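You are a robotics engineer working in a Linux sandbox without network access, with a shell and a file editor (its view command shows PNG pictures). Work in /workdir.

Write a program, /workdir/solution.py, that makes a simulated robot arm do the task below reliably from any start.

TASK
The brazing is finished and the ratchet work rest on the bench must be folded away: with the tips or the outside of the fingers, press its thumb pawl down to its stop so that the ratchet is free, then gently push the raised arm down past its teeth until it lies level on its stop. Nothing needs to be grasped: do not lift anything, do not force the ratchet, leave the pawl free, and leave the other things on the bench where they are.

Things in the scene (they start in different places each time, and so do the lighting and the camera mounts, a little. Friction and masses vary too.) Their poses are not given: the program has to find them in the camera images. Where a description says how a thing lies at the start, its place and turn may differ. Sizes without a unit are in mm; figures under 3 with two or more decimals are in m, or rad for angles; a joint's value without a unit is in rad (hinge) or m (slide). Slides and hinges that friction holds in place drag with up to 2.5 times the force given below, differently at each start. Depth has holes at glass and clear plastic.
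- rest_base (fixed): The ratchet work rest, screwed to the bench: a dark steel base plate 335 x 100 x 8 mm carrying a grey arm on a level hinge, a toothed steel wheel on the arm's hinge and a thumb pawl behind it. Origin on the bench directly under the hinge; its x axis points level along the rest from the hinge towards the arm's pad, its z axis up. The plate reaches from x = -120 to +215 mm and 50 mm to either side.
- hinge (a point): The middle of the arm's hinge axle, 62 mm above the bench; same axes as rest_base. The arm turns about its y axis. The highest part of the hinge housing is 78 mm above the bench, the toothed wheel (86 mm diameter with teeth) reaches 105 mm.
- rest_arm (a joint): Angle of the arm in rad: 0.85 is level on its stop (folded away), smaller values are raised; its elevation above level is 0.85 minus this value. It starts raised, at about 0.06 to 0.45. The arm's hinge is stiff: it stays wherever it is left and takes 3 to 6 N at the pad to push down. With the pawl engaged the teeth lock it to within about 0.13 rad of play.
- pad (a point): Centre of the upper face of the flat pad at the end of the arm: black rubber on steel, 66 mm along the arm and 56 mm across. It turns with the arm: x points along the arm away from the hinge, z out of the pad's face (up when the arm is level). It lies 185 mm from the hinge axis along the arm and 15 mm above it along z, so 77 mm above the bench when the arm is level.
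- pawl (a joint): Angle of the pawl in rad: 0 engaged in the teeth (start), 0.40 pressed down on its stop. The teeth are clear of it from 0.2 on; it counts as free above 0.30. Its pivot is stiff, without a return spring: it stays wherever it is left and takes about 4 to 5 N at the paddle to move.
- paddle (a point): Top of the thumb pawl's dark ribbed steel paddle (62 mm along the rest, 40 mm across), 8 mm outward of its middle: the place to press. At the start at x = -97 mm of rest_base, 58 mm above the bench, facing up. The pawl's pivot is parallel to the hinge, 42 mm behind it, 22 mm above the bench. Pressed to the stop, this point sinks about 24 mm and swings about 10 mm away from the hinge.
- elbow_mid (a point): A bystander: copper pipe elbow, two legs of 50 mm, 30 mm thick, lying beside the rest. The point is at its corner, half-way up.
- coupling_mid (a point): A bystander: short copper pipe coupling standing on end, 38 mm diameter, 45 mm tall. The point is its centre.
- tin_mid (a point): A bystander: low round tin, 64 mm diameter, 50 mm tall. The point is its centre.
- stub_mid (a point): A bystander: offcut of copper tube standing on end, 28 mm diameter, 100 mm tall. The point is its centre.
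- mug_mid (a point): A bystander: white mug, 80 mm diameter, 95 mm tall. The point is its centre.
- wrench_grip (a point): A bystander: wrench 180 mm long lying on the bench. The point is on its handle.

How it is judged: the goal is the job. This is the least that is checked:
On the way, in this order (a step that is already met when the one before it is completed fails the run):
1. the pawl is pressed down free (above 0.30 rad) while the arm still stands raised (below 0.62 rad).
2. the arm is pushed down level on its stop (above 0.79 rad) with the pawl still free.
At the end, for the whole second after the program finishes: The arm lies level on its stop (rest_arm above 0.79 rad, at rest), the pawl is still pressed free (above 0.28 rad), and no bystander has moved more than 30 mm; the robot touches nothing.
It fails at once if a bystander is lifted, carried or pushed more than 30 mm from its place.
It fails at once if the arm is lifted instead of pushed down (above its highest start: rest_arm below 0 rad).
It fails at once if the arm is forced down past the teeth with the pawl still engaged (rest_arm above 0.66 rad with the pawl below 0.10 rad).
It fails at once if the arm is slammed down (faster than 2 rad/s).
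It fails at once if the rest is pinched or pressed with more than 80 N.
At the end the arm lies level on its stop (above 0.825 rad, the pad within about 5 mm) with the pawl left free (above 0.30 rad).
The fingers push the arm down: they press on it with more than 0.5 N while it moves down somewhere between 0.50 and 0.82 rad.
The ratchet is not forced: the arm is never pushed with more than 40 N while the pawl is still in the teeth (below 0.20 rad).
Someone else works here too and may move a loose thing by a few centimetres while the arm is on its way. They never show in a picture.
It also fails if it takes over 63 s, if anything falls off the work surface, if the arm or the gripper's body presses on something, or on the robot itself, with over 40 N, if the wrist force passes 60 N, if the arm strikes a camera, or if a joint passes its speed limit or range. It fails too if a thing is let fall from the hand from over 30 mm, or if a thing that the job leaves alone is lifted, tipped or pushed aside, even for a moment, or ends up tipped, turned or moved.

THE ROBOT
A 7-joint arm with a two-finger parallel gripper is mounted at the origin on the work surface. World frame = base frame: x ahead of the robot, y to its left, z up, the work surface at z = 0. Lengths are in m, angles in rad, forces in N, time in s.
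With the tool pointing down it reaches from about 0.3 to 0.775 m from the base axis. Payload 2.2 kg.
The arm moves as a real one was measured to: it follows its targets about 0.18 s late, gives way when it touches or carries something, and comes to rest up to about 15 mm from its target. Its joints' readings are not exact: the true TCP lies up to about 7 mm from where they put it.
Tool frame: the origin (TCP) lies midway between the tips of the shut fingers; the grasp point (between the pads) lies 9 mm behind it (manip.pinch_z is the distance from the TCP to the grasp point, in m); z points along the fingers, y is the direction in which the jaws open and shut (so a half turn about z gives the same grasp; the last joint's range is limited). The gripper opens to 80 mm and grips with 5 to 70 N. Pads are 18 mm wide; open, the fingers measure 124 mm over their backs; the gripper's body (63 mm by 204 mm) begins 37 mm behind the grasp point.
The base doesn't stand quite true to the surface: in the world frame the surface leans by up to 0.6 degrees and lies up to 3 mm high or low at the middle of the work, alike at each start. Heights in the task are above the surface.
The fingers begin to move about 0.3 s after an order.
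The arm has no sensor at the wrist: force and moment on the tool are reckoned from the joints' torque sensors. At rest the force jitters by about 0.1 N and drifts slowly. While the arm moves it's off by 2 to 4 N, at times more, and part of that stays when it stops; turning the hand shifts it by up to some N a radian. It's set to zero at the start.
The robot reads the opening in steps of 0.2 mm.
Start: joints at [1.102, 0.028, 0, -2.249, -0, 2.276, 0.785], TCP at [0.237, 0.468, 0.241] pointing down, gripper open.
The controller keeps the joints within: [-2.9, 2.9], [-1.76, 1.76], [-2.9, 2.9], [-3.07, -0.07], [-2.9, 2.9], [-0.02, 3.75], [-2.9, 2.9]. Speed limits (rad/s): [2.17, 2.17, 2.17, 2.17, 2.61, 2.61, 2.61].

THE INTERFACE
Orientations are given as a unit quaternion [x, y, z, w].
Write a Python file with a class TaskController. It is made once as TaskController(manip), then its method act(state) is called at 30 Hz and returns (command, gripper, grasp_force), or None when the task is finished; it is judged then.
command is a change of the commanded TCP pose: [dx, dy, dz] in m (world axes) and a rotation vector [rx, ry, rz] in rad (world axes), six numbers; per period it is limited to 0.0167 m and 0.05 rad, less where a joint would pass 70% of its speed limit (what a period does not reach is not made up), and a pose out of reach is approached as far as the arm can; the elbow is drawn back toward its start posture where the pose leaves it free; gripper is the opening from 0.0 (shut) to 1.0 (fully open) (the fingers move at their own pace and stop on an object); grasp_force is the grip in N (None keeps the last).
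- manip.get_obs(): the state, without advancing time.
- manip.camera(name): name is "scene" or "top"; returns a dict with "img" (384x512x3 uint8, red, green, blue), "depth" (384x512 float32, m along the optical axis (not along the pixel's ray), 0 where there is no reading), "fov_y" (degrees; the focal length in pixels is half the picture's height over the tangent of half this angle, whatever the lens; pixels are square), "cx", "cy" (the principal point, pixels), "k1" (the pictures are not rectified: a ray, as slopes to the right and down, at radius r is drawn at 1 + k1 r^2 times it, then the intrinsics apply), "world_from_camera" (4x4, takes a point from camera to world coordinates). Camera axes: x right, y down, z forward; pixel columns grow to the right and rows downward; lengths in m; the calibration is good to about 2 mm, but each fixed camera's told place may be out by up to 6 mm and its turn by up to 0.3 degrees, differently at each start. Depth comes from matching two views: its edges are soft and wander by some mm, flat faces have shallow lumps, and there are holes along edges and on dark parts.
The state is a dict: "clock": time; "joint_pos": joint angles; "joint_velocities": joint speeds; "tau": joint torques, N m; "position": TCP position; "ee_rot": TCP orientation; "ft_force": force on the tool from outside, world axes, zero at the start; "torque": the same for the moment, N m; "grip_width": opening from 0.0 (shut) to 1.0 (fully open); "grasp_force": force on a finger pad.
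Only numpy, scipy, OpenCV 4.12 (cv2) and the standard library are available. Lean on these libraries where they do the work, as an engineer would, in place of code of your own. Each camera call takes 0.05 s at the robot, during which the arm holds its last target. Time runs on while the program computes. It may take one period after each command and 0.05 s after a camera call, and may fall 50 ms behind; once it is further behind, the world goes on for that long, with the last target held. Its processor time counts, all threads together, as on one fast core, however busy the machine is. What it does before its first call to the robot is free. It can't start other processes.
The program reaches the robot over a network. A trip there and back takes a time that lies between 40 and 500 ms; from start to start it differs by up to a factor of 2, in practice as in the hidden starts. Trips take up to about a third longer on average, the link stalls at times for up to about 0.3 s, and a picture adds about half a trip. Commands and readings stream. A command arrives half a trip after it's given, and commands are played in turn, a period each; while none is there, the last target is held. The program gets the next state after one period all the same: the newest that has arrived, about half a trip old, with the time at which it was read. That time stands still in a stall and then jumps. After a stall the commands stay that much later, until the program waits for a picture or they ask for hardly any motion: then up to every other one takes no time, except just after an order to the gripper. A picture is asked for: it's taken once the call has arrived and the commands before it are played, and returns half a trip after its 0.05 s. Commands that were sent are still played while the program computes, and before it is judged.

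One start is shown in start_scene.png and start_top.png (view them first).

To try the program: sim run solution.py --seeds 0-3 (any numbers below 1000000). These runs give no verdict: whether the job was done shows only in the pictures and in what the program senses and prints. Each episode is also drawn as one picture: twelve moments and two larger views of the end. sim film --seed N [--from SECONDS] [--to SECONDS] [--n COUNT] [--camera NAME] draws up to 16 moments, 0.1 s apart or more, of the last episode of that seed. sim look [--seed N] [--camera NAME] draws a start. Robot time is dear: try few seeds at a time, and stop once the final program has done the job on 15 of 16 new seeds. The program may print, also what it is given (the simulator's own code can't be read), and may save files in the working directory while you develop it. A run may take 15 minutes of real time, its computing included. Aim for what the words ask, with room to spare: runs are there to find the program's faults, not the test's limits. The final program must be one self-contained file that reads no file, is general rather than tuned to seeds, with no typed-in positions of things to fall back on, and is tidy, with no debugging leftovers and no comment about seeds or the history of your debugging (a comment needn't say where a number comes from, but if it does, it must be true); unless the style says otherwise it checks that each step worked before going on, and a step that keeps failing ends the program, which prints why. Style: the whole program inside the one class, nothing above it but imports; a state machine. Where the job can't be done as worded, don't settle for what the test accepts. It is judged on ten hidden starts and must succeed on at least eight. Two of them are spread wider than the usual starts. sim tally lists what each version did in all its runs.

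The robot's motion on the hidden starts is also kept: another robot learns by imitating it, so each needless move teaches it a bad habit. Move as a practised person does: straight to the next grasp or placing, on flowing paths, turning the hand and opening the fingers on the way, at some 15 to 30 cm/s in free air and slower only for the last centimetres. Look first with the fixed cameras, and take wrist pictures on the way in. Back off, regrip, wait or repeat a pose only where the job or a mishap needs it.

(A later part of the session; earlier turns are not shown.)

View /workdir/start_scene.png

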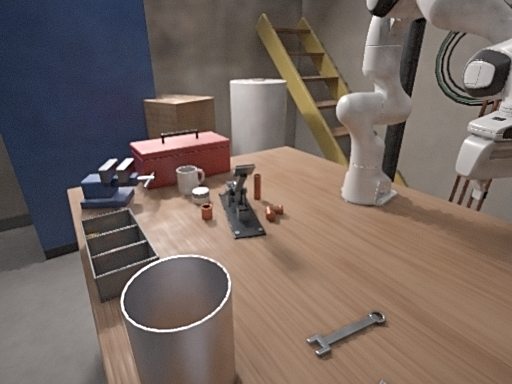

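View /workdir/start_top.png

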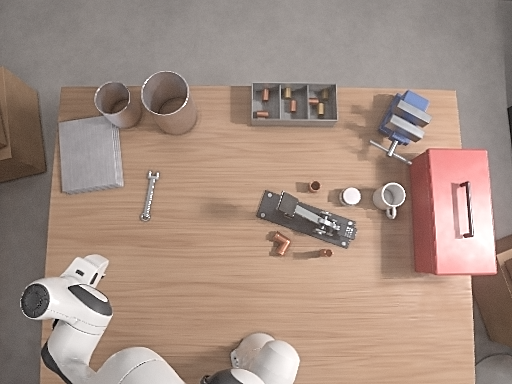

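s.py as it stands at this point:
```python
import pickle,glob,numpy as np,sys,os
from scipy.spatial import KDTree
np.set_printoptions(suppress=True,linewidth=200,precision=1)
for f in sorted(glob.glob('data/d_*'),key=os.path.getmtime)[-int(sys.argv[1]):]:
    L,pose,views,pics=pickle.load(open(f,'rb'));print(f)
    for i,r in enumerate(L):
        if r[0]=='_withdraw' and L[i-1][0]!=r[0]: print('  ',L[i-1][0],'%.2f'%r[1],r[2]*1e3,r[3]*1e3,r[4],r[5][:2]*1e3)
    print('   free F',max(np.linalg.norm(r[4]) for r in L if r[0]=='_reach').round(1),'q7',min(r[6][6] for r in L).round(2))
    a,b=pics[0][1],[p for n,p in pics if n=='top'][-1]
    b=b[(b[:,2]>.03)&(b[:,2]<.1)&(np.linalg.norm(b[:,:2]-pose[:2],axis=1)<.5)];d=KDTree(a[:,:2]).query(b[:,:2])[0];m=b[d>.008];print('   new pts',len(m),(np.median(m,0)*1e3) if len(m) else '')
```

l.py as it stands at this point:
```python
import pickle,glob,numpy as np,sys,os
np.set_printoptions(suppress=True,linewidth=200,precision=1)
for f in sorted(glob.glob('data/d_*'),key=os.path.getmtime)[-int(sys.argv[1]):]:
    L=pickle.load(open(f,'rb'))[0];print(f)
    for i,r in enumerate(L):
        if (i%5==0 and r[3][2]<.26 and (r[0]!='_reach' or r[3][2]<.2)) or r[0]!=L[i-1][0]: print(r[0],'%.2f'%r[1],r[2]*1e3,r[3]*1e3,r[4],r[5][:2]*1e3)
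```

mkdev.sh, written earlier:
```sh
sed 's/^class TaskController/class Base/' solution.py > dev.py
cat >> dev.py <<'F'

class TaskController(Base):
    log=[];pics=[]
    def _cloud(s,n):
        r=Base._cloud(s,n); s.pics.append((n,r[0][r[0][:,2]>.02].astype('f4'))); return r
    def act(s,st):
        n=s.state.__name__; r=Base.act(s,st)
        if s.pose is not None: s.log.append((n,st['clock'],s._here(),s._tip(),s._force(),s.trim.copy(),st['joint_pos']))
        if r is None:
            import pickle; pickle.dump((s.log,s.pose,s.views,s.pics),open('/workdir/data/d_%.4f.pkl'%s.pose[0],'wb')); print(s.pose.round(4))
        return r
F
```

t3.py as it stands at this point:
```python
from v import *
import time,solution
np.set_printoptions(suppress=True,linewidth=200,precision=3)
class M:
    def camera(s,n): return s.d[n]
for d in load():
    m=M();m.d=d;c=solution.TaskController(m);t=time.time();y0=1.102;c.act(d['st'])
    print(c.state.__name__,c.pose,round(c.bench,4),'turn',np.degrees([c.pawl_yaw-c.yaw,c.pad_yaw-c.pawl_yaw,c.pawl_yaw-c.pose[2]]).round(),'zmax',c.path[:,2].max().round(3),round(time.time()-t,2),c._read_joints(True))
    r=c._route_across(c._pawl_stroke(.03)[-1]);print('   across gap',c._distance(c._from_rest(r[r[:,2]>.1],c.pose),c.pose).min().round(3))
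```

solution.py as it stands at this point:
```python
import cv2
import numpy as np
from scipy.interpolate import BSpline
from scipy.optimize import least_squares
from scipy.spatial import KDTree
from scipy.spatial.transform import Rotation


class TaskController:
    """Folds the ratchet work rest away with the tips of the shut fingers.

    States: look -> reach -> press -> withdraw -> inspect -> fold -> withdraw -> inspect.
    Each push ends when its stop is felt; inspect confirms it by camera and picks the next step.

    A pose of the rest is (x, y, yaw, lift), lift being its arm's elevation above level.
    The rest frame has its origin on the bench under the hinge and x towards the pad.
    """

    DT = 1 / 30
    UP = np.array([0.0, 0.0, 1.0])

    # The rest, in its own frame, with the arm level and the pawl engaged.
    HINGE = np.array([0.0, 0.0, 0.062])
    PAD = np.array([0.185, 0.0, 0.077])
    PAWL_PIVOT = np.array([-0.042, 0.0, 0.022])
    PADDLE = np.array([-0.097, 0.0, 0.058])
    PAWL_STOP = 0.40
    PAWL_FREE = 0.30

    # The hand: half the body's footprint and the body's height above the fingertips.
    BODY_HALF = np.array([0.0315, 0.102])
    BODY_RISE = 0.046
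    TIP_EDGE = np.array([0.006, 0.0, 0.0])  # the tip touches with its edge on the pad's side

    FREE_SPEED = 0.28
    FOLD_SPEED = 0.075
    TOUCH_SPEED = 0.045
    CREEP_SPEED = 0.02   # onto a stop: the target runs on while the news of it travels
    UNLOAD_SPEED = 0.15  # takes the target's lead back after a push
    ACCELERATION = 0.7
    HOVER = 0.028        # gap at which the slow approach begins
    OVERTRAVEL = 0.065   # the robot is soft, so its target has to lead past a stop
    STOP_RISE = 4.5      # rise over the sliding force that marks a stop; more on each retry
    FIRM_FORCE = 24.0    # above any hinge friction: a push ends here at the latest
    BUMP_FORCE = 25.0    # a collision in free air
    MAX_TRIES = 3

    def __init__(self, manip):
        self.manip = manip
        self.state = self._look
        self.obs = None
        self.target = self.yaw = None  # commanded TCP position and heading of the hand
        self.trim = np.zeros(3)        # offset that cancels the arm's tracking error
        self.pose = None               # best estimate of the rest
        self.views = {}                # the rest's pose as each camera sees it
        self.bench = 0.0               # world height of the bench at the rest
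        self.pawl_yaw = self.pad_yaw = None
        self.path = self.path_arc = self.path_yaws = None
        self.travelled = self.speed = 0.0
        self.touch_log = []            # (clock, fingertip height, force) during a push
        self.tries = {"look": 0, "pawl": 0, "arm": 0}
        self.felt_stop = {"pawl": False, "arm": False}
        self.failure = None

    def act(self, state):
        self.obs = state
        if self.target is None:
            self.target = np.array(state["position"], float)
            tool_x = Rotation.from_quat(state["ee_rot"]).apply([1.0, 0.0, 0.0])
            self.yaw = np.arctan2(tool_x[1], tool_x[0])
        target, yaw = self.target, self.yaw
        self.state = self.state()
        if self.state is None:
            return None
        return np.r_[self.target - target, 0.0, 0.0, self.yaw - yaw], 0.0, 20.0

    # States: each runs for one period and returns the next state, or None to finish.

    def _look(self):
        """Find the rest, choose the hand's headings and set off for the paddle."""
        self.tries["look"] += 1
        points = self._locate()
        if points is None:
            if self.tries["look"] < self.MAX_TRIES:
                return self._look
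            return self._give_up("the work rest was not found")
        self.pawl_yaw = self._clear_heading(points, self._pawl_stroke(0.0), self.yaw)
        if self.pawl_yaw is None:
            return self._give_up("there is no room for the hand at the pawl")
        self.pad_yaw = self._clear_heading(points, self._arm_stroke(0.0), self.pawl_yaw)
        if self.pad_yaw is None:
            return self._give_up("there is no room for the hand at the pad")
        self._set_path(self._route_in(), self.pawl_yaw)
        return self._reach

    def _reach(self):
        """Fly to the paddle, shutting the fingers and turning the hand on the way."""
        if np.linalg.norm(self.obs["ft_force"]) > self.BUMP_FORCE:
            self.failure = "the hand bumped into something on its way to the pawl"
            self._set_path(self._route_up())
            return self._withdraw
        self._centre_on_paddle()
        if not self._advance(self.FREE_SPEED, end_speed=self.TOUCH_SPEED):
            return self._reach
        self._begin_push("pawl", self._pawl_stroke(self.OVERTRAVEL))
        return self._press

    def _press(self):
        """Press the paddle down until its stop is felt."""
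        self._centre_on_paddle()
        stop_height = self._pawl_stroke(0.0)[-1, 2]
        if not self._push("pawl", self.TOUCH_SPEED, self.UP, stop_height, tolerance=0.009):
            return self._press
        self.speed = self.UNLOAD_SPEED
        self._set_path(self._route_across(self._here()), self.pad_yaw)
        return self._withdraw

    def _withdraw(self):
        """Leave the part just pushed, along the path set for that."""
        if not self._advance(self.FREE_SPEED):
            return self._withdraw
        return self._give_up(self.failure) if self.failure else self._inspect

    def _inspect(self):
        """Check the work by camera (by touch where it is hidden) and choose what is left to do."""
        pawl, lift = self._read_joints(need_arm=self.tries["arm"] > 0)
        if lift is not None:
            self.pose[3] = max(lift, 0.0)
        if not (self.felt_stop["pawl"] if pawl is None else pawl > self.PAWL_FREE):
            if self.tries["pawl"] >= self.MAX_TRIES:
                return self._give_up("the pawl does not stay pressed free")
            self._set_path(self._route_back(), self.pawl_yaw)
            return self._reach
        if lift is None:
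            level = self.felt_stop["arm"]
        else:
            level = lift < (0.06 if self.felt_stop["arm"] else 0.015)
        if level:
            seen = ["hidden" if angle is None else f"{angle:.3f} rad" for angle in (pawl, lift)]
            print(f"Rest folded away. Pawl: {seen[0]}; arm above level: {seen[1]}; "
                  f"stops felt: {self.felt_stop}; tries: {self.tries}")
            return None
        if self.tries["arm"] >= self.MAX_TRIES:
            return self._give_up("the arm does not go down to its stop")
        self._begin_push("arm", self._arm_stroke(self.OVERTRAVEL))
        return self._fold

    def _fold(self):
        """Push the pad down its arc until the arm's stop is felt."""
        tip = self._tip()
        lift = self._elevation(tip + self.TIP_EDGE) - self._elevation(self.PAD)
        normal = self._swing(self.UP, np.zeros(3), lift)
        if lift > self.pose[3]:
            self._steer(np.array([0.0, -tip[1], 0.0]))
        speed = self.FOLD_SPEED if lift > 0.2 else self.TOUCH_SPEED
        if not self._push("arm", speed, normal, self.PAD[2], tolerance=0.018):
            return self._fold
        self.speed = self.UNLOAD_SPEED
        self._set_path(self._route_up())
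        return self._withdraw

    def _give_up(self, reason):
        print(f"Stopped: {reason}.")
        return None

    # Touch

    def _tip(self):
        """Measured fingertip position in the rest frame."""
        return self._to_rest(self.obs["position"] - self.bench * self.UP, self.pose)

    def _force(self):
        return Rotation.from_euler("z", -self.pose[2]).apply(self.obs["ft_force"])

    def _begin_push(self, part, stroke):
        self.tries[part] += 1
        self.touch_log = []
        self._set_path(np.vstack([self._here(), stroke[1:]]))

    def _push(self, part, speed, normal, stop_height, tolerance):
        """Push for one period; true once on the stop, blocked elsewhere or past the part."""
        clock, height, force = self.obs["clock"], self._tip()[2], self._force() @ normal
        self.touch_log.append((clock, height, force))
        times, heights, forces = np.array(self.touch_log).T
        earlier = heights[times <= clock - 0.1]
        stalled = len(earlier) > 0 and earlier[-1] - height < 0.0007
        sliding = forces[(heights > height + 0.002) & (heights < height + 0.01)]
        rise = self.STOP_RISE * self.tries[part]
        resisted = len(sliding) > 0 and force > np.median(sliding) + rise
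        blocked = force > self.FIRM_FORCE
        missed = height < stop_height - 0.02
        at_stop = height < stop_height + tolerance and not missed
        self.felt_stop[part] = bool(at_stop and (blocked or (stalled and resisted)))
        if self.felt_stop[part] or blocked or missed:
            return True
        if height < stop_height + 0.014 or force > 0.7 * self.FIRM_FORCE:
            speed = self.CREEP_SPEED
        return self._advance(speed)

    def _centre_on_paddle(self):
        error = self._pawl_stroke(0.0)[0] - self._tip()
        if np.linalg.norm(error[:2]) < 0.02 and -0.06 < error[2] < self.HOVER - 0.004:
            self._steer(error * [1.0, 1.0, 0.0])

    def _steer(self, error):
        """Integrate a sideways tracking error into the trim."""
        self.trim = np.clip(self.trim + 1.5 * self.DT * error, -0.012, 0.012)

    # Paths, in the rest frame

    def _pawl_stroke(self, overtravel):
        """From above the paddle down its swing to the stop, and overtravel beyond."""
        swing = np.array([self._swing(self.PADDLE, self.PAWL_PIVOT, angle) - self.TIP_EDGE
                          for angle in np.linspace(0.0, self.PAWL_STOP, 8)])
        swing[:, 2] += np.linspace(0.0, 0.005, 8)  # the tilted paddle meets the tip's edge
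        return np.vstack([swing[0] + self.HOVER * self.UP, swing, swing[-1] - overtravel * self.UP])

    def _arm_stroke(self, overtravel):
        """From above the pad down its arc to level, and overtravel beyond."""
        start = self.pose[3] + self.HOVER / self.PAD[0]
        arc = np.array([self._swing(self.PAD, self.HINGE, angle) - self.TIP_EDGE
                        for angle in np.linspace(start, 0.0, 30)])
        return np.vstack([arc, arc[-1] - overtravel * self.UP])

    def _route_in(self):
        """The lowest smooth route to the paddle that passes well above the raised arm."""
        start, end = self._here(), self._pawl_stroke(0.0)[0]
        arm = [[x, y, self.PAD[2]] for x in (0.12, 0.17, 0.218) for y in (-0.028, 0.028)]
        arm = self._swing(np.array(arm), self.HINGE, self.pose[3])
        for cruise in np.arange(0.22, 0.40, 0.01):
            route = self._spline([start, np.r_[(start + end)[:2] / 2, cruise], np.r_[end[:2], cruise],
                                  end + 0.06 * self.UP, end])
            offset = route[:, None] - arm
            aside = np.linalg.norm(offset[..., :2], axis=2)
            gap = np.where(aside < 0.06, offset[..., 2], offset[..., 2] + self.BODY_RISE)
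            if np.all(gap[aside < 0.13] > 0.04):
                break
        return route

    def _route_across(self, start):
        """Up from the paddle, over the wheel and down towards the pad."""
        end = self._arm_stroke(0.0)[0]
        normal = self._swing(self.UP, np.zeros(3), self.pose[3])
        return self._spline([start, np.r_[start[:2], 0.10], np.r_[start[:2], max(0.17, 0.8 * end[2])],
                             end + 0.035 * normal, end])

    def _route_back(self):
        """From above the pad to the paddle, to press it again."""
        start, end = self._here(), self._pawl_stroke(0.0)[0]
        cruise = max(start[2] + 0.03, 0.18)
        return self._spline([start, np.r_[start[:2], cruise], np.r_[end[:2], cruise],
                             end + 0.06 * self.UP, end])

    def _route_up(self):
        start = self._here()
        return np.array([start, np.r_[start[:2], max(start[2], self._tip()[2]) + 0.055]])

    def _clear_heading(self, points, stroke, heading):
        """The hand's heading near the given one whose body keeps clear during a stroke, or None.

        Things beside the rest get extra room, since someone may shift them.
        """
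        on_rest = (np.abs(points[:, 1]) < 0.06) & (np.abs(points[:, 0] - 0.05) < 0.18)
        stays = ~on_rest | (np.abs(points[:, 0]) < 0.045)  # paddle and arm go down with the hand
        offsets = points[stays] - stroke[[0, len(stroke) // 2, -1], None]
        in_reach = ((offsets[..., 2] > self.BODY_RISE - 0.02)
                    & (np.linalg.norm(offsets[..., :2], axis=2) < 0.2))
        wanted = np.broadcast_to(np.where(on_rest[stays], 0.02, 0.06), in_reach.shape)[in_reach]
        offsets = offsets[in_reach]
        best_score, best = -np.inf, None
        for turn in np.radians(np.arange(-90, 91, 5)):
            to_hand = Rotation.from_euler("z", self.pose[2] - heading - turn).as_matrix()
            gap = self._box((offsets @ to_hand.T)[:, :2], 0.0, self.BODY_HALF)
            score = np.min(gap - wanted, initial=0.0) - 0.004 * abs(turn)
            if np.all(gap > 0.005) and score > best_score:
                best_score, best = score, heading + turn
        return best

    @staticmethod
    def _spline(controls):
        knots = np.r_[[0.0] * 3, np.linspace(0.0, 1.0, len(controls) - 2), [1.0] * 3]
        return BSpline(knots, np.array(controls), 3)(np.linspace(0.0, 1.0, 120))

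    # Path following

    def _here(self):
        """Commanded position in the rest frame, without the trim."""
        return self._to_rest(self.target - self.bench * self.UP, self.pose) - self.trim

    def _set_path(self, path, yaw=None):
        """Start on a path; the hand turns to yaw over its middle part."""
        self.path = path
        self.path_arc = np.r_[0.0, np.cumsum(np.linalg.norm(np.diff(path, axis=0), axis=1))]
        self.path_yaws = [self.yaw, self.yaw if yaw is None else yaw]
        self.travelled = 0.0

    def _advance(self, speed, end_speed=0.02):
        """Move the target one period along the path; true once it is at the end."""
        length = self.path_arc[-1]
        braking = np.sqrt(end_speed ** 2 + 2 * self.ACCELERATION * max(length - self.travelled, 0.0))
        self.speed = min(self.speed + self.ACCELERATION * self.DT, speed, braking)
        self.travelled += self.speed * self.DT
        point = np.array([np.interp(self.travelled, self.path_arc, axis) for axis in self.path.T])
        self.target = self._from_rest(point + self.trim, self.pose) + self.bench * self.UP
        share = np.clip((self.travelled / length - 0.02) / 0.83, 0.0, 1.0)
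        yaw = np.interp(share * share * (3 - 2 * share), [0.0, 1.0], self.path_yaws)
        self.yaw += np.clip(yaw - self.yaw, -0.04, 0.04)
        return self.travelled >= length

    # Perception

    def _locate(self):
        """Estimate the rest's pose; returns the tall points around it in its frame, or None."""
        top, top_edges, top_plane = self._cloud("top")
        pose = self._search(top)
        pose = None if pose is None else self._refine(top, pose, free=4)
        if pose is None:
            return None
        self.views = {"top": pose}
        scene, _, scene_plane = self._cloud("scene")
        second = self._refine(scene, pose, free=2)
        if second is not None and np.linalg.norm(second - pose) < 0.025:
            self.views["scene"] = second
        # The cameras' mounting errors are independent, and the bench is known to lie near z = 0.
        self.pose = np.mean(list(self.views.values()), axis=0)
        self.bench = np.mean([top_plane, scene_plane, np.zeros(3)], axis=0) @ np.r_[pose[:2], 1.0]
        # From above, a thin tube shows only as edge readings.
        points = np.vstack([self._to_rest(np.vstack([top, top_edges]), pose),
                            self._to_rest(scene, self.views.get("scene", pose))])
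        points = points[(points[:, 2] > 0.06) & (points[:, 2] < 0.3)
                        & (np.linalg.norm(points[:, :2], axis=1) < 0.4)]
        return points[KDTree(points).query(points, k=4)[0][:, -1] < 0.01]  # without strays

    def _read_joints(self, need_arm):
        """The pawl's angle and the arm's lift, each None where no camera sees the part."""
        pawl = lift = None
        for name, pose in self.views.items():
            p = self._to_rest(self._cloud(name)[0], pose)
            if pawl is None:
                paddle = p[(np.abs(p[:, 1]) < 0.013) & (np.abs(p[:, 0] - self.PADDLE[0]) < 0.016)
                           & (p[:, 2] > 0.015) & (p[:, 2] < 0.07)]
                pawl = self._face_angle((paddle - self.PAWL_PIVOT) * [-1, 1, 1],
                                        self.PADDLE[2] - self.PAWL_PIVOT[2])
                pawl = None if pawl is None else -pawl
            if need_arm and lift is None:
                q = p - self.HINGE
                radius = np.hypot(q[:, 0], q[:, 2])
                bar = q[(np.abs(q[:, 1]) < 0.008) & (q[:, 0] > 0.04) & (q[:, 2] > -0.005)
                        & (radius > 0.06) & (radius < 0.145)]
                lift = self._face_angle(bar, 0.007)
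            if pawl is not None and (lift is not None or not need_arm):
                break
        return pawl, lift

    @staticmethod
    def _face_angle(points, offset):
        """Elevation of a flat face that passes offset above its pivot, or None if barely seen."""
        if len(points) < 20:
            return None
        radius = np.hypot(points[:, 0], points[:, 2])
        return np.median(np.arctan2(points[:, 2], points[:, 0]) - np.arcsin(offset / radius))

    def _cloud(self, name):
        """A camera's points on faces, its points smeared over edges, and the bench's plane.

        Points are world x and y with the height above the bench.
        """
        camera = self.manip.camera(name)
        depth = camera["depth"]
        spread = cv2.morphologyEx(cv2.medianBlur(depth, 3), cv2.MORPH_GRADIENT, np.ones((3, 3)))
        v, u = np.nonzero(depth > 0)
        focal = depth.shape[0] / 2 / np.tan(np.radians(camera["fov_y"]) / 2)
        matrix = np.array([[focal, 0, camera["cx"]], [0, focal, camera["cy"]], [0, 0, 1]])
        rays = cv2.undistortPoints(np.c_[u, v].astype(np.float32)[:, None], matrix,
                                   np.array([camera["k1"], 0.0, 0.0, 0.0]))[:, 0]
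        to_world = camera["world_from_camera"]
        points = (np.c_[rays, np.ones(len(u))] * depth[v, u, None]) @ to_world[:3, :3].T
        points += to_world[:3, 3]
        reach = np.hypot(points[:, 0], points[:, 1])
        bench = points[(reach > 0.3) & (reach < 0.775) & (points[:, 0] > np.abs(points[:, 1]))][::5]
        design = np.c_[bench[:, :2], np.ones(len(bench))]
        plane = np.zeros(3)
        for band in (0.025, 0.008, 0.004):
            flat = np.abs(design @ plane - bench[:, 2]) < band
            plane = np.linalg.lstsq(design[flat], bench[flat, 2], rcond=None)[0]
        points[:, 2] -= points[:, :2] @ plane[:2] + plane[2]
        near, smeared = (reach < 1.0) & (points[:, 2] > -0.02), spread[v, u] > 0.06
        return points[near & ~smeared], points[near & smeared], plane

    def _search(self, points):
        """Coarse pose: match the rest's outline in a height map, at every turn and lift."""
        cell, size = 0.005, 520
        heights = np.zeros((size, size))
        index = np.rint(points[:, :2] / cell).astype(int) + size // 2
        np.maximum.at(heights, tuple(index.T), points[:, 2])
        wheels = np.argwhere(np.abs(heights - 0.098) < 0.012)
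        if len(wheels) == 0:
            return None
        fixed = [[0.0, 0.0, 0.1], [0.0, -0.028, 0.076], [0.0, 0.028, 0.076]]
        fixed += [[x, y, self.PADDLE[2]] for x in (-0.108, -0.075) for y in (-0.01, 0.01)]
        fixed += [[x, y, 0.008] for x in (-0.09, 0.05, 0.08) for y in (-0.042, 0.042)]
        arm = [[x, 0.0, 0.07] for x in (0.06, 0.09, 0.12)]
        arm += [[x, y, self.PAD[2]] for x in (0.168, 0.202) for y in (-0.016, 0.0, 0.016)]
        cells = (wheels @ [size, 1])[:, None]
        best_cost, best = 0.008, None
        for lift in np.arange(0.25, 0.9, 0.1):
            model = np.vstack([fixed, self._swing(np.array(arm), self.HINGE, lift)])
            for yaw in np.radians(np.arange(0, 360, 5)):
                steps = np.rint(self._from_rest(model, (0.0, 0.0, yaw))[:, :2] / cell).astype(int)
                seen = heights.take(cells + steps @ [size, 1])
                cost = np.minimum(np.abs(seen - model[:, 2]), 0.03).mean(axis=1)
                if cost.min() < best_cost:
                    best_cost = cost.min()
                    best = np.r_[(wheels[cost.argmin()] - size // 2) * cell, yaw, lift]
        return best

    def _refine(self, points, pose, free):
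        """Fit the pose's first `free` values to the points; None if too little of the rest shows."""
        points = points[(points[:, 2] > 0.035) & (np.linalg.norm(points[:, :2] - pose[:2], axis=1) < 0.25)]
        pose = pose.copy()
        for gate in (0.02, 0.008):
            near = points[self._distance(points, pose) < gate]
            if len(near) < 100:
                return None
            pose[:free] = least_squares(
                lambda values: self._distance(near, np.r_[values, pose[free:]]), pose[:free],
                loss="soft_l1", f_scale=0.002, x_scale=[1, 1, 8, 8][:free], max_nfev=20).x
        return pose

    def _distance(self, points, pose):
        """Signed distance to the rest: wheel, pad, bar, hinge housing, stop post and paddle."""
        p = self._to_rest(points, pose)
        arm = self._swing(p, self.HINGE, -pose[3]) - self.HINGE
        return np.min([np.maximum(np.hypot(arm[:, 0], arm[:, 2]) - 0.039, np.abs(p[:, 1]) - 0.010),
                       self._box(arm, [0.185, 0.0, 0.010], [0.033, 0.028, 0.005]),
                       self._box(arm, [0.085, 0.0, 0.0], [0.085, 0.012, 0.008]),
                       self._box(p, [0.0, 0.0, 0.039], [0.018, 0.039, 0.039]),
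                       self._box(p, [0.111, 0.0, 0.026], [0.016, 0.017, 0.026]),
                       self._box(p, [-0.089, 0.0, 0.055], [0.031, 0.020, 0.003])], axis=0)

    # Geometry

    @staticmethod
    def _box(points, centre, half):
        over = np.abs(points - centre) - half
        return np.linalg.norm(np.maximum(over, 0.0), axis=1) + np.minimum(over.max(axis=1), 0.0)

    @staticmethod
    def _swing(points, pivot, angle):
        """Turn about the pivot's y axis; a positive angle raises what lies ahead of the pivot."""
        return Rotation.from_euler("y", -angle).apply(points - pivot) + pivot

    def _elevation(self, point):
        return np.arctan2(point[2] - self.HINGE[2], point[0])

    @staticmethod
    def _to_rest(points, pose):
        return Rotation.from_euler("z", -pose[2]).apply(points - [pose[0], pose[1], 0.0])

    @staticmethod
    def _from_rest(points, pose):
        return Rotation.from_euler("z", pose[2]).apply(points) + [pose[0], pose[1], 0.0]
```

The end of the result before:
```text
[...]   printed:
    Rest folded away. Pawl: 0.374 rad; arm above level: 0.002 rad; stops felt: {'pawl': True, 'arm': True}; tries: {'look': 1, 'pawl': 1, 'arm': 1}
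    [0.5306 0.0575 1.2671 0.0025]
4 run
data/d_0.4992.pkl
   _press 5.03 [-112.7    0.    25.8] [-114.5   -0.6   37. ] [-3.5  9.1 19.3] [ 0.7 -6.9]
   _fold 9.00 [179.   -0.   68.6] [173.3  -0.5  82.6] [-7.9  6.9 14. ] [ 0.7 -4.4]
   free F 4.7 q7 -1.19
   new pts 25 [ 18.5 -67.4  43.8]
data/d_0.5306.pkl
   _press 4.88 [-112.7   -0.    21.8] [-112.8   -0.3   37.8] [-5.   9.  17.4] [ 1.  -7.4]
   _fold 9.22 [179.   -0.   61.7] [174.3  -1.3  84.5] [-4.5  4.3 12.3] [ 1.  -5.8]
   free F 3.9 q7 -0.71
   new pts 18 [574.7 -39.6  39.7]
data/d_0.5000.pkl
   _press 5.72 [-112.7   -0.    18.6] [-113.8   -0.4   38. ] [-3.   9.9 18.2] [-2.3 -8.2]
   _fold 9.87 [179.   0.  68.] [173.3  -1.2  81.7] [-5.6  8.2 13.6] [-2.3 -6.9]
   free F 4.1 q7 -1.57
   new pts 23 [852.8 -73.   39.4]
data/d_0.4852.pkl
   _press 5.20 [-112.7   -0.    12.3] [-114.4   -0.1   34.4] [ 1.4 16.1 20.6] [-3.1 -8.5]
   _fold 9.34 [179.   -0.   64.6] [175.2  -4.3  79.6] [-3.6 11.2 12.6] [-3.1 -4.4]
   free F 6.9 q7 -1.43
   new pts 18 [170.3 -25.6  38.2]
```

```bash
cd /workdir; python - <<'E'
s=open('solution.py').read()
def R(a,b,n=1):
    global s
    assert s.count(a)==n,(a,s.count(a)); s=s.replace(a,b)
a=s.index("    def _read_joints");b=s.index("    @staticmethod\n    def _face_angle")
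s=s[:a]+'''    def _read_joints(self):
        """The pawl's angle and the arm's lift from the top camera, each None if hidden."""
        p = self._to_rest(self._cloud("top")[0], self.top_pose)
        paddle = p[(np.abs(p[:, 1]) < 0.013) & (np.abs(p[:, 0] - self.PADDLE[0]) < 0.016)
                   & (p[:, 2] > 0.015) & (p[:, 2] < 0.07)]
        rise = self._face_angle((paddle - self.PAWL_PIVOT) * [-1, 1, 1],
                                self.PADDLE[2] - self.PAWL_PIVOT[2])
        q = p - self.HINGE
        radius = np.hypot(q[:, 0], q[:, 2])
        bar = q[(np.abs(q[:, 1]) < 0.008) & (q[:, 0] > 0.04) & (q[:, 2] > -0.005)
                & (radius > 0.06) & (radius < 0.145)]
        return None if rise is None else -rise, self._face_angle(bar, 0.007)

'''+s[b:]
R('''        pawl, lift = self._read_joints(need_arm=self.tries["arm"] > 0)
        if lift is not None:
''','''        pawl, lift = self._read_joints()
        if lift is not None and self.tries["arm"] > 0:
''')
R("self.views = {}                # the rest's pose as each camera sees it","self.top_pose = None           # the rest as the top camera sees it")
R('''        self.views = {"top": pose}
''','')
R('''        if second is not None and np.linalg.norm(second - pose) < 0.025:
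            self.views["scene"] = second
''','''        if second is None or np.linalg.norm(second - pose) > 0.025:
            second = pose
''')
R("self.pose = np.mean(list(self.views.values()), axis=0)","self.top_pose, self.pose = pose, (pose + second) / 2")
R('self.views.get("scene", pose)','second')
R('''        offsets = offsets[in_reach]
''','''        offsets = offsets[in_reach]
        headroom = self.BODY_RISE - offsets[:, 2]
''')
R('''            score = np.min(gap - wanted, initial=0.0) - 0.004 * abs(turn)
            if np.all(gap > 0.005) and score > best_score:
''','''            spare = np.maximum(gap - wanted, 3 * (headroom - 0.02))
            score = np.min(spare, initial=0.0) - 0.004 * abs(turn)
            if np.all((gap > 0.005) | (headroom > 0.008)) and score > best_score:
''')
open('solution.py','w').write(s)
E
sed -i 's/_read_joints(True)/_read_joints()/' t3.py; sed -i 's/s.views/None/' mkdev.sh; python t3.py | grep -v across; sh mkdev.sh
cp dev.py inj.py; cat >> inj.py <<'E'
    def _push(s,part,*a,**k):
        if s.tries[part]==1 and s._tip()[2]<(.075 if part=='pawl' else .135): return True
        return Base._push(s,part,*a,**k)
    def _read_joints(s):
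        r=Base._read_joints(s);print(s.obs['clock'],r);return r
E
sim run inj.py --seeds 17; python s.py 1
```

```text
_reach [ 0.485 -0.04   1.935  0.511] -0.0001 turn [75.  0. 27.] zmax 0.242 0.17 (np.float64(0.021137313191834872), np.float64(0.5132967890715414))
_reach [0.446 0.041 1.934 0.413] -0.0011 turn [75.  0. 27.] zmax 0.243 0.17 (np.float64(0.013673420945525816), np.float64(0.40731229838367167))
_reach [ 0.618 -0.087  1.086  0.519] 0.0008 turn [10.  0. 11.] zmax 0.241 0.17 (np.float64(0.013784320848401421), np.float64(0.5315620928354736))
_reach [ 0.621 -0.051  1.282  0.736] -0.0018 turn [15.  0.  5.] zmax 0.244 0.17 (np.float64(-0.013738032424957636), np.float64(0.7391479371674337))
_reach [ 0.622 -0.102  1.5    0.749] -0.0006 turn [30.  0.  7.] zmax 0.243 0.17 (np.float64(-0.007352792419686283), np.float64(0.7221683277551665))
_reach [ 0.557 -0.065  1.18   0.766] 0.0007 turn [30.  0. 26.] zmax 0.241 0.17 (np.float64(-0.02949043905092341), np.float64(0.7763553669697705))
_reach [0.485 0.059 1.715 0.468] 0.0012 turn [50.  0. 15.] zmax 0.241 0.16 (np.float64(-0.002970751222360013), np.float64(0.48229508836217544))
_reach [ 0.554 -0.068  1.381  0.51 ] -0.0 turn [20.  0.  4.] zmax 0.242 0.14 (np.float64(0.005432433805768078), np.float64(0.5133736136009257))
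seed 17: ran (17.57 s)
  peaks (forces smoothed over 0.04 s; joint_speed as a share of its limit): {'wrist_N': 17.52, 'joint_speed': 0.47}
  printed:
    5.4667 (np.float64(-0.009900546786064446), None)
    10.7833 (np.float64(0.4061117909512612), None)
    12.7833 (np.float64(0.4084012641851801), np.float64(0.17596448246037988))
    15.9417 (np.float64(0.4088722058964461), np.float64(0.010195407903865042))
    Rest folded away. Pawl: 0.409 rad; arm above level: 0.010 rad; stops felt: {'pawl': True, 'arm': True}; tries: {'look': 1, 'pawl': 2, 'arm': 2}
    [ 0.5302 -0.0715  1.6685  0.0102]
seed 17 drawn, picture: /workdir/pics/film_24_17.png
1 run
data/d_0.5302.pkl
   _press 4.13 [-103.2    0.1   63.4] [-100.9    1.    73.7] [-1.8  1.3  1.2] [-3.8 -6.9]
   _press 9.25 [-112.7   -0.    16.3] [-113.7   -2.2   38.3] [ 2.   6.5 16.3] [-3.3 -7.4]
   _fold 12.28 [175.2  -0.  108.1] [164.7  -4.8 130.7] [-2.7  0.3  6.2] [-3.3  1.8]
   _fold 15.47 [179.   -0.   59.1] [176.    0.2  80.1] [-0.4  5.3 14.1] [-3.3  2.1]
   free F 6.3 q7 -1.75
   new pts 13 [637.4  34.7  36.1]
```

```bash
cd /workdir; python - <<'E'
s=open('solution.py').read()
a='''        if lift is not None and self.tries["arm"] > 0:
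'''
assert a in s
s=s.replace(a,'''        if self.tries["arm"] == 0:
            lift = None  # still where it was first seen, and mostly under the hand
        if lift is not None:
''')
open('solution.py','w').write(s)
E
sim run solution.py --seeds 100-107 | grep -v '^  printed'; sim run solution.py --seeds 108-115 | grep -v '^  printed'
```

```text
seed 100: ran (11.8 s)
  peaks (forces smoothed over 0.04 s; joint_speed as a share of its limit): {'wrist_N': 21.99, 'joint_speed': 0.41}
    Rest folded away. Pawl: 0.421 rad; arm above level: 0.007 rad; stops felt: {'pawl': True, 'arm': True}; tries: {'look': 1, 'pawl': 1, 'arm': 1}
seed 101: ran (12.72 s)
  peaks (forces smoothed over 0.04 s; joint_speed as a share of its limit): {'wrist_N': 29.2, 'joint_speed': 0.39}
    Rest folded away. Pawl: 0.452 rad; arm above level: -0.005 rad; stops felt: {'pawl': True, 'arm': True}; tries: {'look': 1, 'pawl': 1, 'arm': 1}
seed 102: ran (12.19 s)
  peaks (forces smoothed over 0.04 s; joint_speed as a share of its limit): {'wrist_N': 15.55, 'joint_speed': 0.42}
    Rest folded away. Pawl: 0.420 rad; arm above level: 0.004 rad; stops felt: {'pawl': True, 'arm': True}; tries: {'look': 1, 'pawl': 1, 'arm': 1}
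seed 103: ran (12.24 s)
  peaks (forces smoothed over 0.04 s; joint_speed as a share of its limit): {'wrist_N': 25.61, 'joint_speed': 0.51}
    Rest folded away. Pawl: 0.401 rad; arm above level: -0.025 rad; stops felt: {'pawl': True, 'arm': True}; tries: {'look': 1, 'pawl': 1, 'arm': 1}
seed 104: ran (10.56 s, 0.05 s of it while the program computed)
  peaks (forces smoothed over 0.04 s; joint_speed as a share of its limit): {'wrist_N': 16.51, 'joint_speed': 0.42}
    Rest folded away. Pawl: 0.449 rad; arm above level: 0.002 rad; stops felt: {'pawl': True, 'arm': True}; tries: {'look': 1, 'pawl': 1, 'arm': 1}
seed 105: ran (11.19 s, 0.07 s of it while the program computed)
  peaks (forces smoothed over 0.04 s; joint_speed as a share of its limit): {'wrist_N': 19.05, 'joint_speed': 0.49}
    Rest folded away. Pawl: 0.432 rad; arm above level: -0.007 rad; stops felt: {'pawl': True, 'arm': True}; tries: {'look': 1, 'pawl': 1, 'arm': 1}
seed 106: ran (12.46 s, 0.05 s of it while the program computed)
  peaks (forces smoothed over 0.04 s; joint_speed as a share of its limit): {'wrist_N': 18.43, 'joint_speed': 0.53}
    Rest folded away. Pawl: 0.454 rad; arm above level: 0.009 rad; stops felt: {'pawl': True, 'arm': True}; tries: {'look': 1, 'pawl': 1, 'arm': 1}
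seed 107: ran (11.76 s, 0.07 s of it while the program computed)
  peaks (forces smoothed over 0.04 s; joint_speed as a share of its limit): {'wrist_N': 23.16, 'joint_speed': 0.5}
    Rest folded away. Pawl: 0.420 rad; arm above level: -0.010 rad; stops felt: {'pawl': True, 'arm': True}; tries: {'look': 1, 'pawl': 1, 'arm': 1}
seed 100 drawn, picture: /workdir/pics/film_32_100.png
seed 101 drawn, picture: /workdir/pics/film_32_101.png
seed 102 drawn, picture: /workdir/pics/film_32_102.png
seed 103 drawn, picture: /workdir/pics/film_32_103.png
seed 104 drawn, picture: /workdir/pics/film_32_104.png
seed 105 drawn, picture: /workdir/pics/film_32_105.png
seed 106 drawn, picture: /workdir/pics/film_32_106.png
seed 107 drawn, picture: /workdir/pics/film_32_107.png
8 run
seed 108: ran (11.92 s, 0.06 s of it while the program computed)
  peaks (forces smoothed over 0.04 s; joint_speed as a share of its limit): {'wrist_N': 17.07, 'joint_speed': 0.42}
    Rest folded away. Pawl: 0.429 rad; arm above level: 0.010 rad; stops felt: {'pawl': True, 'arm': True}; tries: {'look': 1, 'pawl': 1, 'arm': 1}
seed 109: ran (11.37 s, 0.06 s of it while the program computed)
  peaks (forces smoothed over 0.04 s; joint_speed as a share of its limit): {'wrist_N': 18.55, 'joint_speed': 0.36}
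    Rest folded away. Pawl: 0.396 rad; arm above level: -0.001 rad; stops felt: {'pawl': True, 'arm': True}; tries: {'look': 1, 'pawl': 1, 'arm': 1}
seed 110: ran (11.24 s, 0.07 s of it while the program computed)
  peaks (forces smoothed over 0.04 s; joint_speed as a share of its limit): {'wrist_N': 19.24, 'joint_speed': 0.52}
    Rest folded away. Pawl: 0.410 rad; arm above level: -0.007 rad; stops felt: {'pawl': True, 'arm': True}; tries: {'look': 1, 'pawl': 1, 'arm': 1}
seed 111: ran (11.29 s, 0.07 s of it while the program computed)
  peaks (forces smoothed over 0.04 s; joint_speed as a share of its limit): {'wrist_N': 16.89, 'joint_speed': 0.49}
    Rest folded away. Pawl: 0.440 rad; arm above level: -0.006 rad; stops felt: {'pawl': True, 'arm': True}; tries: {'look': 1, 'pawl': 1, 'arm': 1}
seed 112: ran (11.26 s)
  peaks (forces smoothed over 0.04 s; joint_speed as a share of its limit): {'wrist_N': 20.53, 'joint_speed': 0.43}
    Rest folded away. Pawl: 0.415 rad; arm above level: 0.031 rad; stops felt: {'pawl': True, 'arm': True}; tries: {'look': 1, 'pawl': 1, 'arm': 1}
seed 113: ran (11.76 s, 0.07 s of it while the program computed)
  peaks (forces smoothed over 0.04 s; joint_speed as a share of its limit): {'wrist_N': 18.5, 'joint_speed': 0.47}
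    Rest folded away. Pawl: 0.459 rad; arm above level: -0.011 rad; stops felt: {'pawl': True, 'arm': True}; tries: {'look': 1, 'pawl': 1, 'arm': 1}
seed 114: ran (11.57 s, 0.08 s of it while the program computed)
  peaks (forces smoothed over 0.04 s; joint_speed as a share of its limit): {'wrist_N': 14.29, 'joint_speed': 0.41}
    Rest folded away. Pawl: 0.412 rad; arm above level: -0.008 rad; stops felt: {'pawl': True, 'arm': True}; tries: {'look': 1, 'pawl': 1, 'arm': 1}
seed 115: ran (11.68 s, 0.08 s of it while the program computed)
  peaks (forces smoothed over 0.04 s; joint_speed as a share of its limit): {'wrist_N': 18.98, 'joint_speed': 0.42}
    Rest folded away. Pawl: 0.437 rad; arm above level: -0.027 rad; stops felt: {'pawl': True, 'arm': True}; tries: {'look': 1, 'pawl': 1, 'arm': 1}
seed 108 drawn, picture: /workdir/pics/film_40_108.png
seed 109 drawn, picture: /workdir/pics/film_40_109.png
seed 110 drawn, picture: /workdir/pics/film_40_110.png
seed 111 drawn, picture: /workdir/pics/film_40_111.png
seed 112 drawn, picture: /workdir/pics/film_40_112.png
seed 113 drawn, picture: /workdir/pics/film_40_113.png
seed 114 drawn, picture: /workdir/pics/film_40_114.png
seed 115 drawn, picture: /workdir/pics/film_40_115.png
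8 run
```

```bash
cd /workdir; sh mkdev.sh; python - <<'E'
import cv2,glob,numpy as np
T=[]
for s in range(100,116):
    im=cv2.imread(glob.glob(f'pics/film_*_{s}.png')[0])
    a=cv2.resize(im[0:225,0:300],(600,450),interpolation=cv2.INTER_CUBIC)[150:380,150:400];b=im[675:,600:][150:380,150:400]
    t=np.hstack([a,b]);cv2.putText(t,str(s),(5,18),0,.6,(0,255,255),2);T.append(t)
cv2.imwrite('a.png',cv2.resize(np.vstack([np.hstack(T[i:i+4]) for i in range(0,16,4)]),None,fx=1,fy=1))
E
sim run dev.py --seeds 112 | grep Rest; python l.py 1 | tail -14; sim tally | tail -20
```

View /workdir/a.png

```text
    Rest folded away. Pawl: 0.414 rad; arm above level: 0.022 rad; stops felt: {'pawl': True, 'arm': True}; tries: {'look': 1, 'pawl': 1, 'arm': 1}
_fold 7.85 [161.3  -0.  142.4] [144.9  -1.2 164.3] [-0.8 -1.1  2.5] [-1.  -6.6]
_fold 8.02 [166.3   0.  131. ] [150.4  -1.1 155.4] [-2.7 -0.3  6.8] [-1.  -6.5]
_fold 8.18 [170.6   0.  119.2] [154.8  -1.1 147.3] [-2.9  1.7  4.1] [-1.  -6.5]
_fold 8.35 [174.   -0.  107.2] [159.8  -1.1 136.9] [-1.1 -2.   3.1] [-1.  -6.5]
_fold 8.52 [176.6   0.   95. ] [164.5  -1.2 125.1] [-0.   0.4  4.4] [-1.  -6.5]
_fold 8.68 [178.4  -0.   82.6] [168.4  -1.2 113. ] [-0.  -0.4  5.2] [-1.  -6.5]
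_fold 8.85 [179.   -0.   75.2] [171.5  -1.2 100.9] [-0.5 -0.5  7.3] [-1.  -6.5]
_fold 9.01 [179.   -0.   68.5] [173.4  -1.2  90.5] [-0.5 -0.2  3.3] [-1.  -6.5]
_fold 9.18 [179.   -0.   65.2] [174.5  -1.2  82. ] [2.3 0.9 5.7] [-1.  -6.5]
_fold 9.35 [179.   -0.   62.5] [174.8  -1.4  79.9] [-3.6  5.9 12.2] [-1.  -6.5]
_withdraw 9.38 [179.   -0.   68.3] [174.8  -1.4  79.9] [-3.6  6.1 12.1] [-1.  -6.5]
_withdraw 9.52 [179.   -0.   98.6] [174.8  -1.4  79.9] [-3.7  5.9 12. ] [-1.  -6.5]
_withdraw 9.68 [179.   -0.  128.1] [175.6  -2.6  81.8] [-0.5 -0.7  0.3] [-1.  -6.5]
_inspect 9.82 [179.   -0.  134.9] [178.2  -6.2  95. ] [-3.6 -0.8 -0.9] [-1.  -6.5]
version 1, cap.py: 8 runs, on seeds 0-7; peak wrist force 0 N, highest fall 0 mm, largest shift of a thing to be left alone 0 mm
version 2, exp.py: 2 runs, on seeds 2-3; peak wrist force 18 N, highest fall 0 mm, largest shift of a thing to be left alone 0 mm
version 3, dev.py: 3 runs, on seeds 0-1,5; peak wrist force 27 N, highest fall 0 mm, largest shift of a thing to be left alone 0 mm
version 4, dev.py: 6 runs, on seeds 6,10-14; peak wrist force 38 N, highest fall 0 mm, largest shift of a thing to be left alone 0 mm
version 5, dev.py: 4 runs, on seeds 6,10,15-16; peak wrist force 27 N, highest fall 0 mm, largest shift of a thing to be left alone 0 mm
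version 6, inj.py: 1 runs, on seeds 17; peak wrist force 18 N, highest fall 0 mm, largest shift of a thing to be left alone 0 mm
version 7, solution.py as it stands: 16 runs, on seeds 100-115; peak wrist force 29 N, highest fall 0 mm, largest shift of a thing to be left alone 0 mm
version 8, dev.py: 1 runs, on seeds 112; peak wrist force 21 N, highest fall 0 mm, largest shift of a thing to be left alone 0 mm
```

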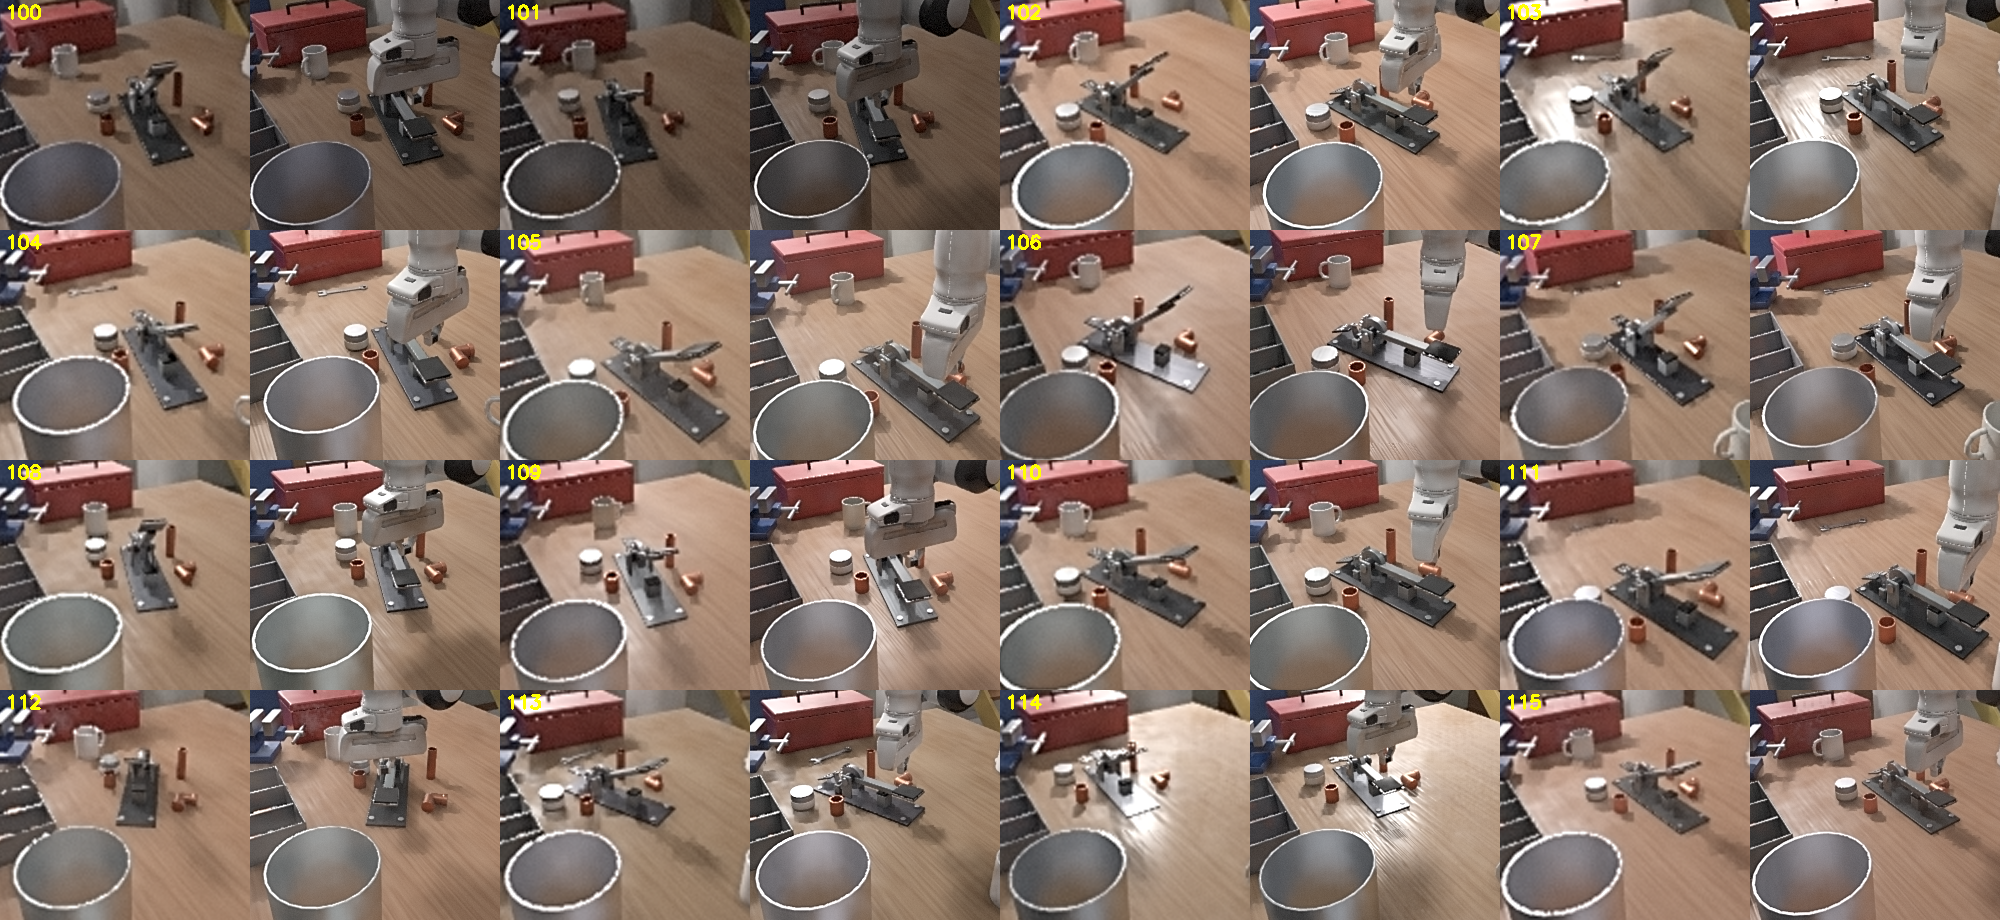

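```bash
cd /workdir; sed -n 1,200p solution.py; mkdir -p dev; mv cap.py base.py exp.py dev.py inj.py t*.py v.py w.py l.py s.py mkdev.sh a.png b.png data dev/; ls
```

```text
import cv2
import numpy as np
from scipy.interpolate import BSpline
from scipy.optimize import least_squares
from scipy.spatial import KDTree
from scipy.spatial.transform import Rotation


class TaskController:
    """Folds the ratchet work rest away with the tips of the shut fingers.

    States: look -> reach -> press -> withdraw -> inspect -> fold -> withdraw -> inspect.
    Each push ends when its stop is felt; inspect confirms it by camera and picks the next step.

    A pose of the rest is (x, y, yaw, lift), lift being its arm's elevation above level.
    The rest frame has its origin on the bench under the hinge and x towards the pad.
    """

    DT = 1 / 30
    UP = np.array([0.0, 0.0, 1.0])

    # The rest, in its own frame, with the arm level and the pawl engaged.
    HINGE = np.array([0.0, 0.0, 0.062])
    PAD = np.array([0.185, 0.0, 0.077])
    PAWL_PIVOT = np.array([-0.042, 0.0, 0.022])
    PADDLE = np.array([-0.097, 0.0, 0.058])
    PAWL_STOP = 0.40
    PAWL_FREE = 0.30

    # The hand: half the body's footprint and the body's height above the fingertips.
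    BODY_HALF = np.array([0.0315, 0.102])
    BODY_RISE = 0.046
    TIP_EDGE = np.array([0.006, 0.0, 0.0])  # the tip touches with its edge on the pad's side

    FREE_SPEED = 0.28
    FOLD_SPEED = 0.075
    TOUCH_SPEED = 0.045
    CREEP_SPEED = 0.02   # onto a stop: the target runs on while the news of it travels
    UNLOAD_SPEED = 0.15  # takes the target's lead back after a push
    ACCELERATION = 0.7
    HOVER = 0.028        # gap at which the slow approach begins
    OVERTRAVEL = 0.065   # the robot is soft, so its target has to lead past a stop
    STOP_RISE = 4.5      # rise over the sliding force that marks a stop; more on each retry
    FIRM_FORCE = 24.0    # above any hinge friction: a push ends here at the latest
    BUMP_FORCE = 25.0    # a collision in free air
    MAX_TRIES = 3

    def __init__(self, manip):
        self.manip = manip
        self.state = self._look
        self.obs = None
        self.target = self.yaw = None  # commanded TCP position and heading of the hand
        self.trim = np.zeros(3)        # offset that cancels the arm's tracking error
        self.pose = None               # best estimate of the rest
        self.top_pose = None           # the rest as the top camera sees it
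        self.bench = 0.0               # world height of the bench at the rest
        self.pawl_yaw = self.pad_yaw = None
        self.path = self.path_arc = self.path_yaws = None
        self.travelled = self.speed = 0.0
        self.touch_log = []            # (clock, fingertip height, force) during a push
        self.tries = {"look": 0, "pawl": 0, "arm": 0}
        self.felt_stop = {"pawl": False, "arm": False}
        self.failure = None

    def act(self, state):
        self.obs = state
        if self.target is None:
            self.target = np.array(state["position"], float)
            tool_x = Rotation.from_quat(state["ee_rot"]).apply([1.0, 0.0, 0.0])
            self.yaw = np.arctan2(tool_x[1], tool_x[0])
        target, yaw = self.target, self.yaw
        self.state = self.state()
        if self.state is None:
            return None
        return np.r_[self.target - target, 0.0, 0.0, self.yaw - yaw], 0.0, 20.0

    # States: each runs for one period and returns the next state, or None to finish.

    def _look(self):
        """Find the rest, choose the hand's headings and set off for the paddle."""
        self.tries["look"] += 1
        points = self._locate()
        if points is None:
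            if self.tries["look"] < self.MAX_TRIES:
                return self._look
            return self._give_up("the work rest was not found")
        self.pawl_yaw = self._clear_heading(points, self._pawl_stroke(0.0), self.yaw)
        if self.pawl_yaw is None:
            return self._give_up("there is no room for the hand at the pawl")
        self.pad_yaw = self._clear_heading(points, self._arm_stroke(0.0), self.pawl_yaw)
        if self.pad_yaw is None:
            return self._give_up("there is no room for the hand at the pad")
        self._set_path(self._route_in(), self.pawl_yaw)
        return self._reach

    def _reach(self):
        """Fly to the paddle, shutting the fingers and turning the hand on the way."""
        if np.linalg.norm(self.obs["ft_force"]) > self.BUMP_FORCE:
            self.failure = "the hand bumped into something on its way to the pawl"
            self._set_path(self._route_up())
            return self._withdraw
        self._centre_on_paddle()
        if not self._advance(self.FREE_SPEED, end_speed=self.TOUCH_SPEED):
            return self._reach
        self._begin_push("pawl", self._pawl_stroke(self.OVERTRAVEL))
        return self._press

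    def _press(self):
        """Press the paddle down until its stop is felt."""
        self._centre_on_paddle()
        stop_height = self._pawl_stroke(0.0)[-1, 2]
        if not self._push("pawl", self.TOUCH_SPEED, self.UP, stop_height, tolerance=0.009):
            return self._press
        self.speed = self.UNLOAD_SPEED
        self._set_path(self._route_across(self._here()), self.pad_yaw)
        return self._withdraw

    def _withdraw(self):
        """Leave the part just pushed, along the path set for that."""
        if not self._advance(self.FREE_SPEED):
            return self._withdraw
        return self._give_up(self.failure) if self.failure else self._inspect

    def _inspect(self):
        """Check the work by camera (by touch where it is hidden) and choose what is left to do."""
        pawl, lift = self._read_joints()
        if self.tries["arm"] == 0:
            lift = None  # still where it was first seen, and mostly under the hand
        if lift is not None:
            self.pose[3] = max(lift, 0.0)
        if not (self.felt_stop["pawl"] if pawl is None else pawl > self.PAWL_FREE):
            if self.tries["pawl"] >= self.MAX_TRIES:
                return self._give_up("the pawl does not stay pressed free")
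            self._set_path(self._route_back(), self.pawl_yaw)
            return self._reach
        if lift is None:
            level = self.felt_stop["arm"]
        else:
            level = lift < (0.06 if self.felt_stop["arm"] else 0.015)
        if level:
            seen = ["hidden" if angle is None else f"{angle:.3f} rad" for angle in (pawl, lift)]
            print(f"Rest folded away. Pawl: {seen[0]}; arm above level: {seen[1]}; "
                  f"stops felt: {self.felt_stop}; tries: {self.tries}")
            return None
        if self.tries["arm"] >= self.MAX_TRIES:
            return self._give_up("the arm does not go down to its stop")
        self._begin_push("arm", self._arm_stroke(self.OVERTRAVEL))
        return self._fold

    def _fold(self):
        """Push the pad down its arc until the arm's stop is felt."""
        tip = self._tip()
        lift = self._elevation(tip + self.TIP_EDGE) - self._elevation(self.PAD)
        normal = self._swing(self.UP, np.zeros(3), lift)
        if lift > self.pose[3]:
            self._steer(np.array([0.0, -tip[1], 0.0]))
        speed = self.FOLD_SPEED if lift > 0.2 else self.TOUCH_SPEED
        if not self._push("arm", speed, normal, self.PAD[2], tolerance=0.018):
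            return self._fold
        self.speed = self.UNLOAD_SPEED
        self._set_path(self._route_up())
        return self._withdraw

    def _give_up(self, reason):
        print(f"Stopped: {reason}.")
        return None

    # Touch

    def _tip(self):
        """Measured fingertip position in the rest frame."""
        return self._to_rest(self.obs["position"] - self.bench * self.UP, self.pose)

    def _force(self):
        return Rotation.from_euler("z", -self.pose[2]).apply(self.obs["ft_force"])

    def _begin_push(self, part, stroke):
        self.tries[part] += 1
        self.touch_log = []
        self._set_path(np.vstack([self._here(), stroke[1:]]))

    def _push(self, part, speed, normal, stop_height, tolerance):
        """Push for one period; true once on the stop, blocked elsewhere or past the part."""
        clock, height, force = self.obs["clock"], self._tip()[2], self._force() @ normal
        self.touch_log.append((clock, height, force))
        times, heights, forces = np.array(self.touch_log).T
        earlier = heights[times <= clock - 0.1]
        stalled = len(earlier) > 0 and earlier[-1] - height < 0.0007
        sliding = forces[(heights > height + 0.002) & (heights < height + 0.01)]
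        rise = self.STOP_RISE * self.tries[part]
        resisted = len(sliding) > 0 and force > np.median(sliding) + rise
        blocked = force > self.FIRM_FORCE
        missed = height < stop_height - 0.02
        at_stop = height < stop_height + tolerance and not missed
        self.felt_stop[part] = bool(at_stop and (blocked or (stalled and resisted)))
        if self.felt_stop[part] or blocked or missed:
            return True
        if height < stop_height + 0.014 or force > 0.7 * self.FIRM_FORCE:
            speed = self.CREEP_SPEED
        return self._advance(speed)
dev
pics
solution.py
start_scene.png
start_top.png
```

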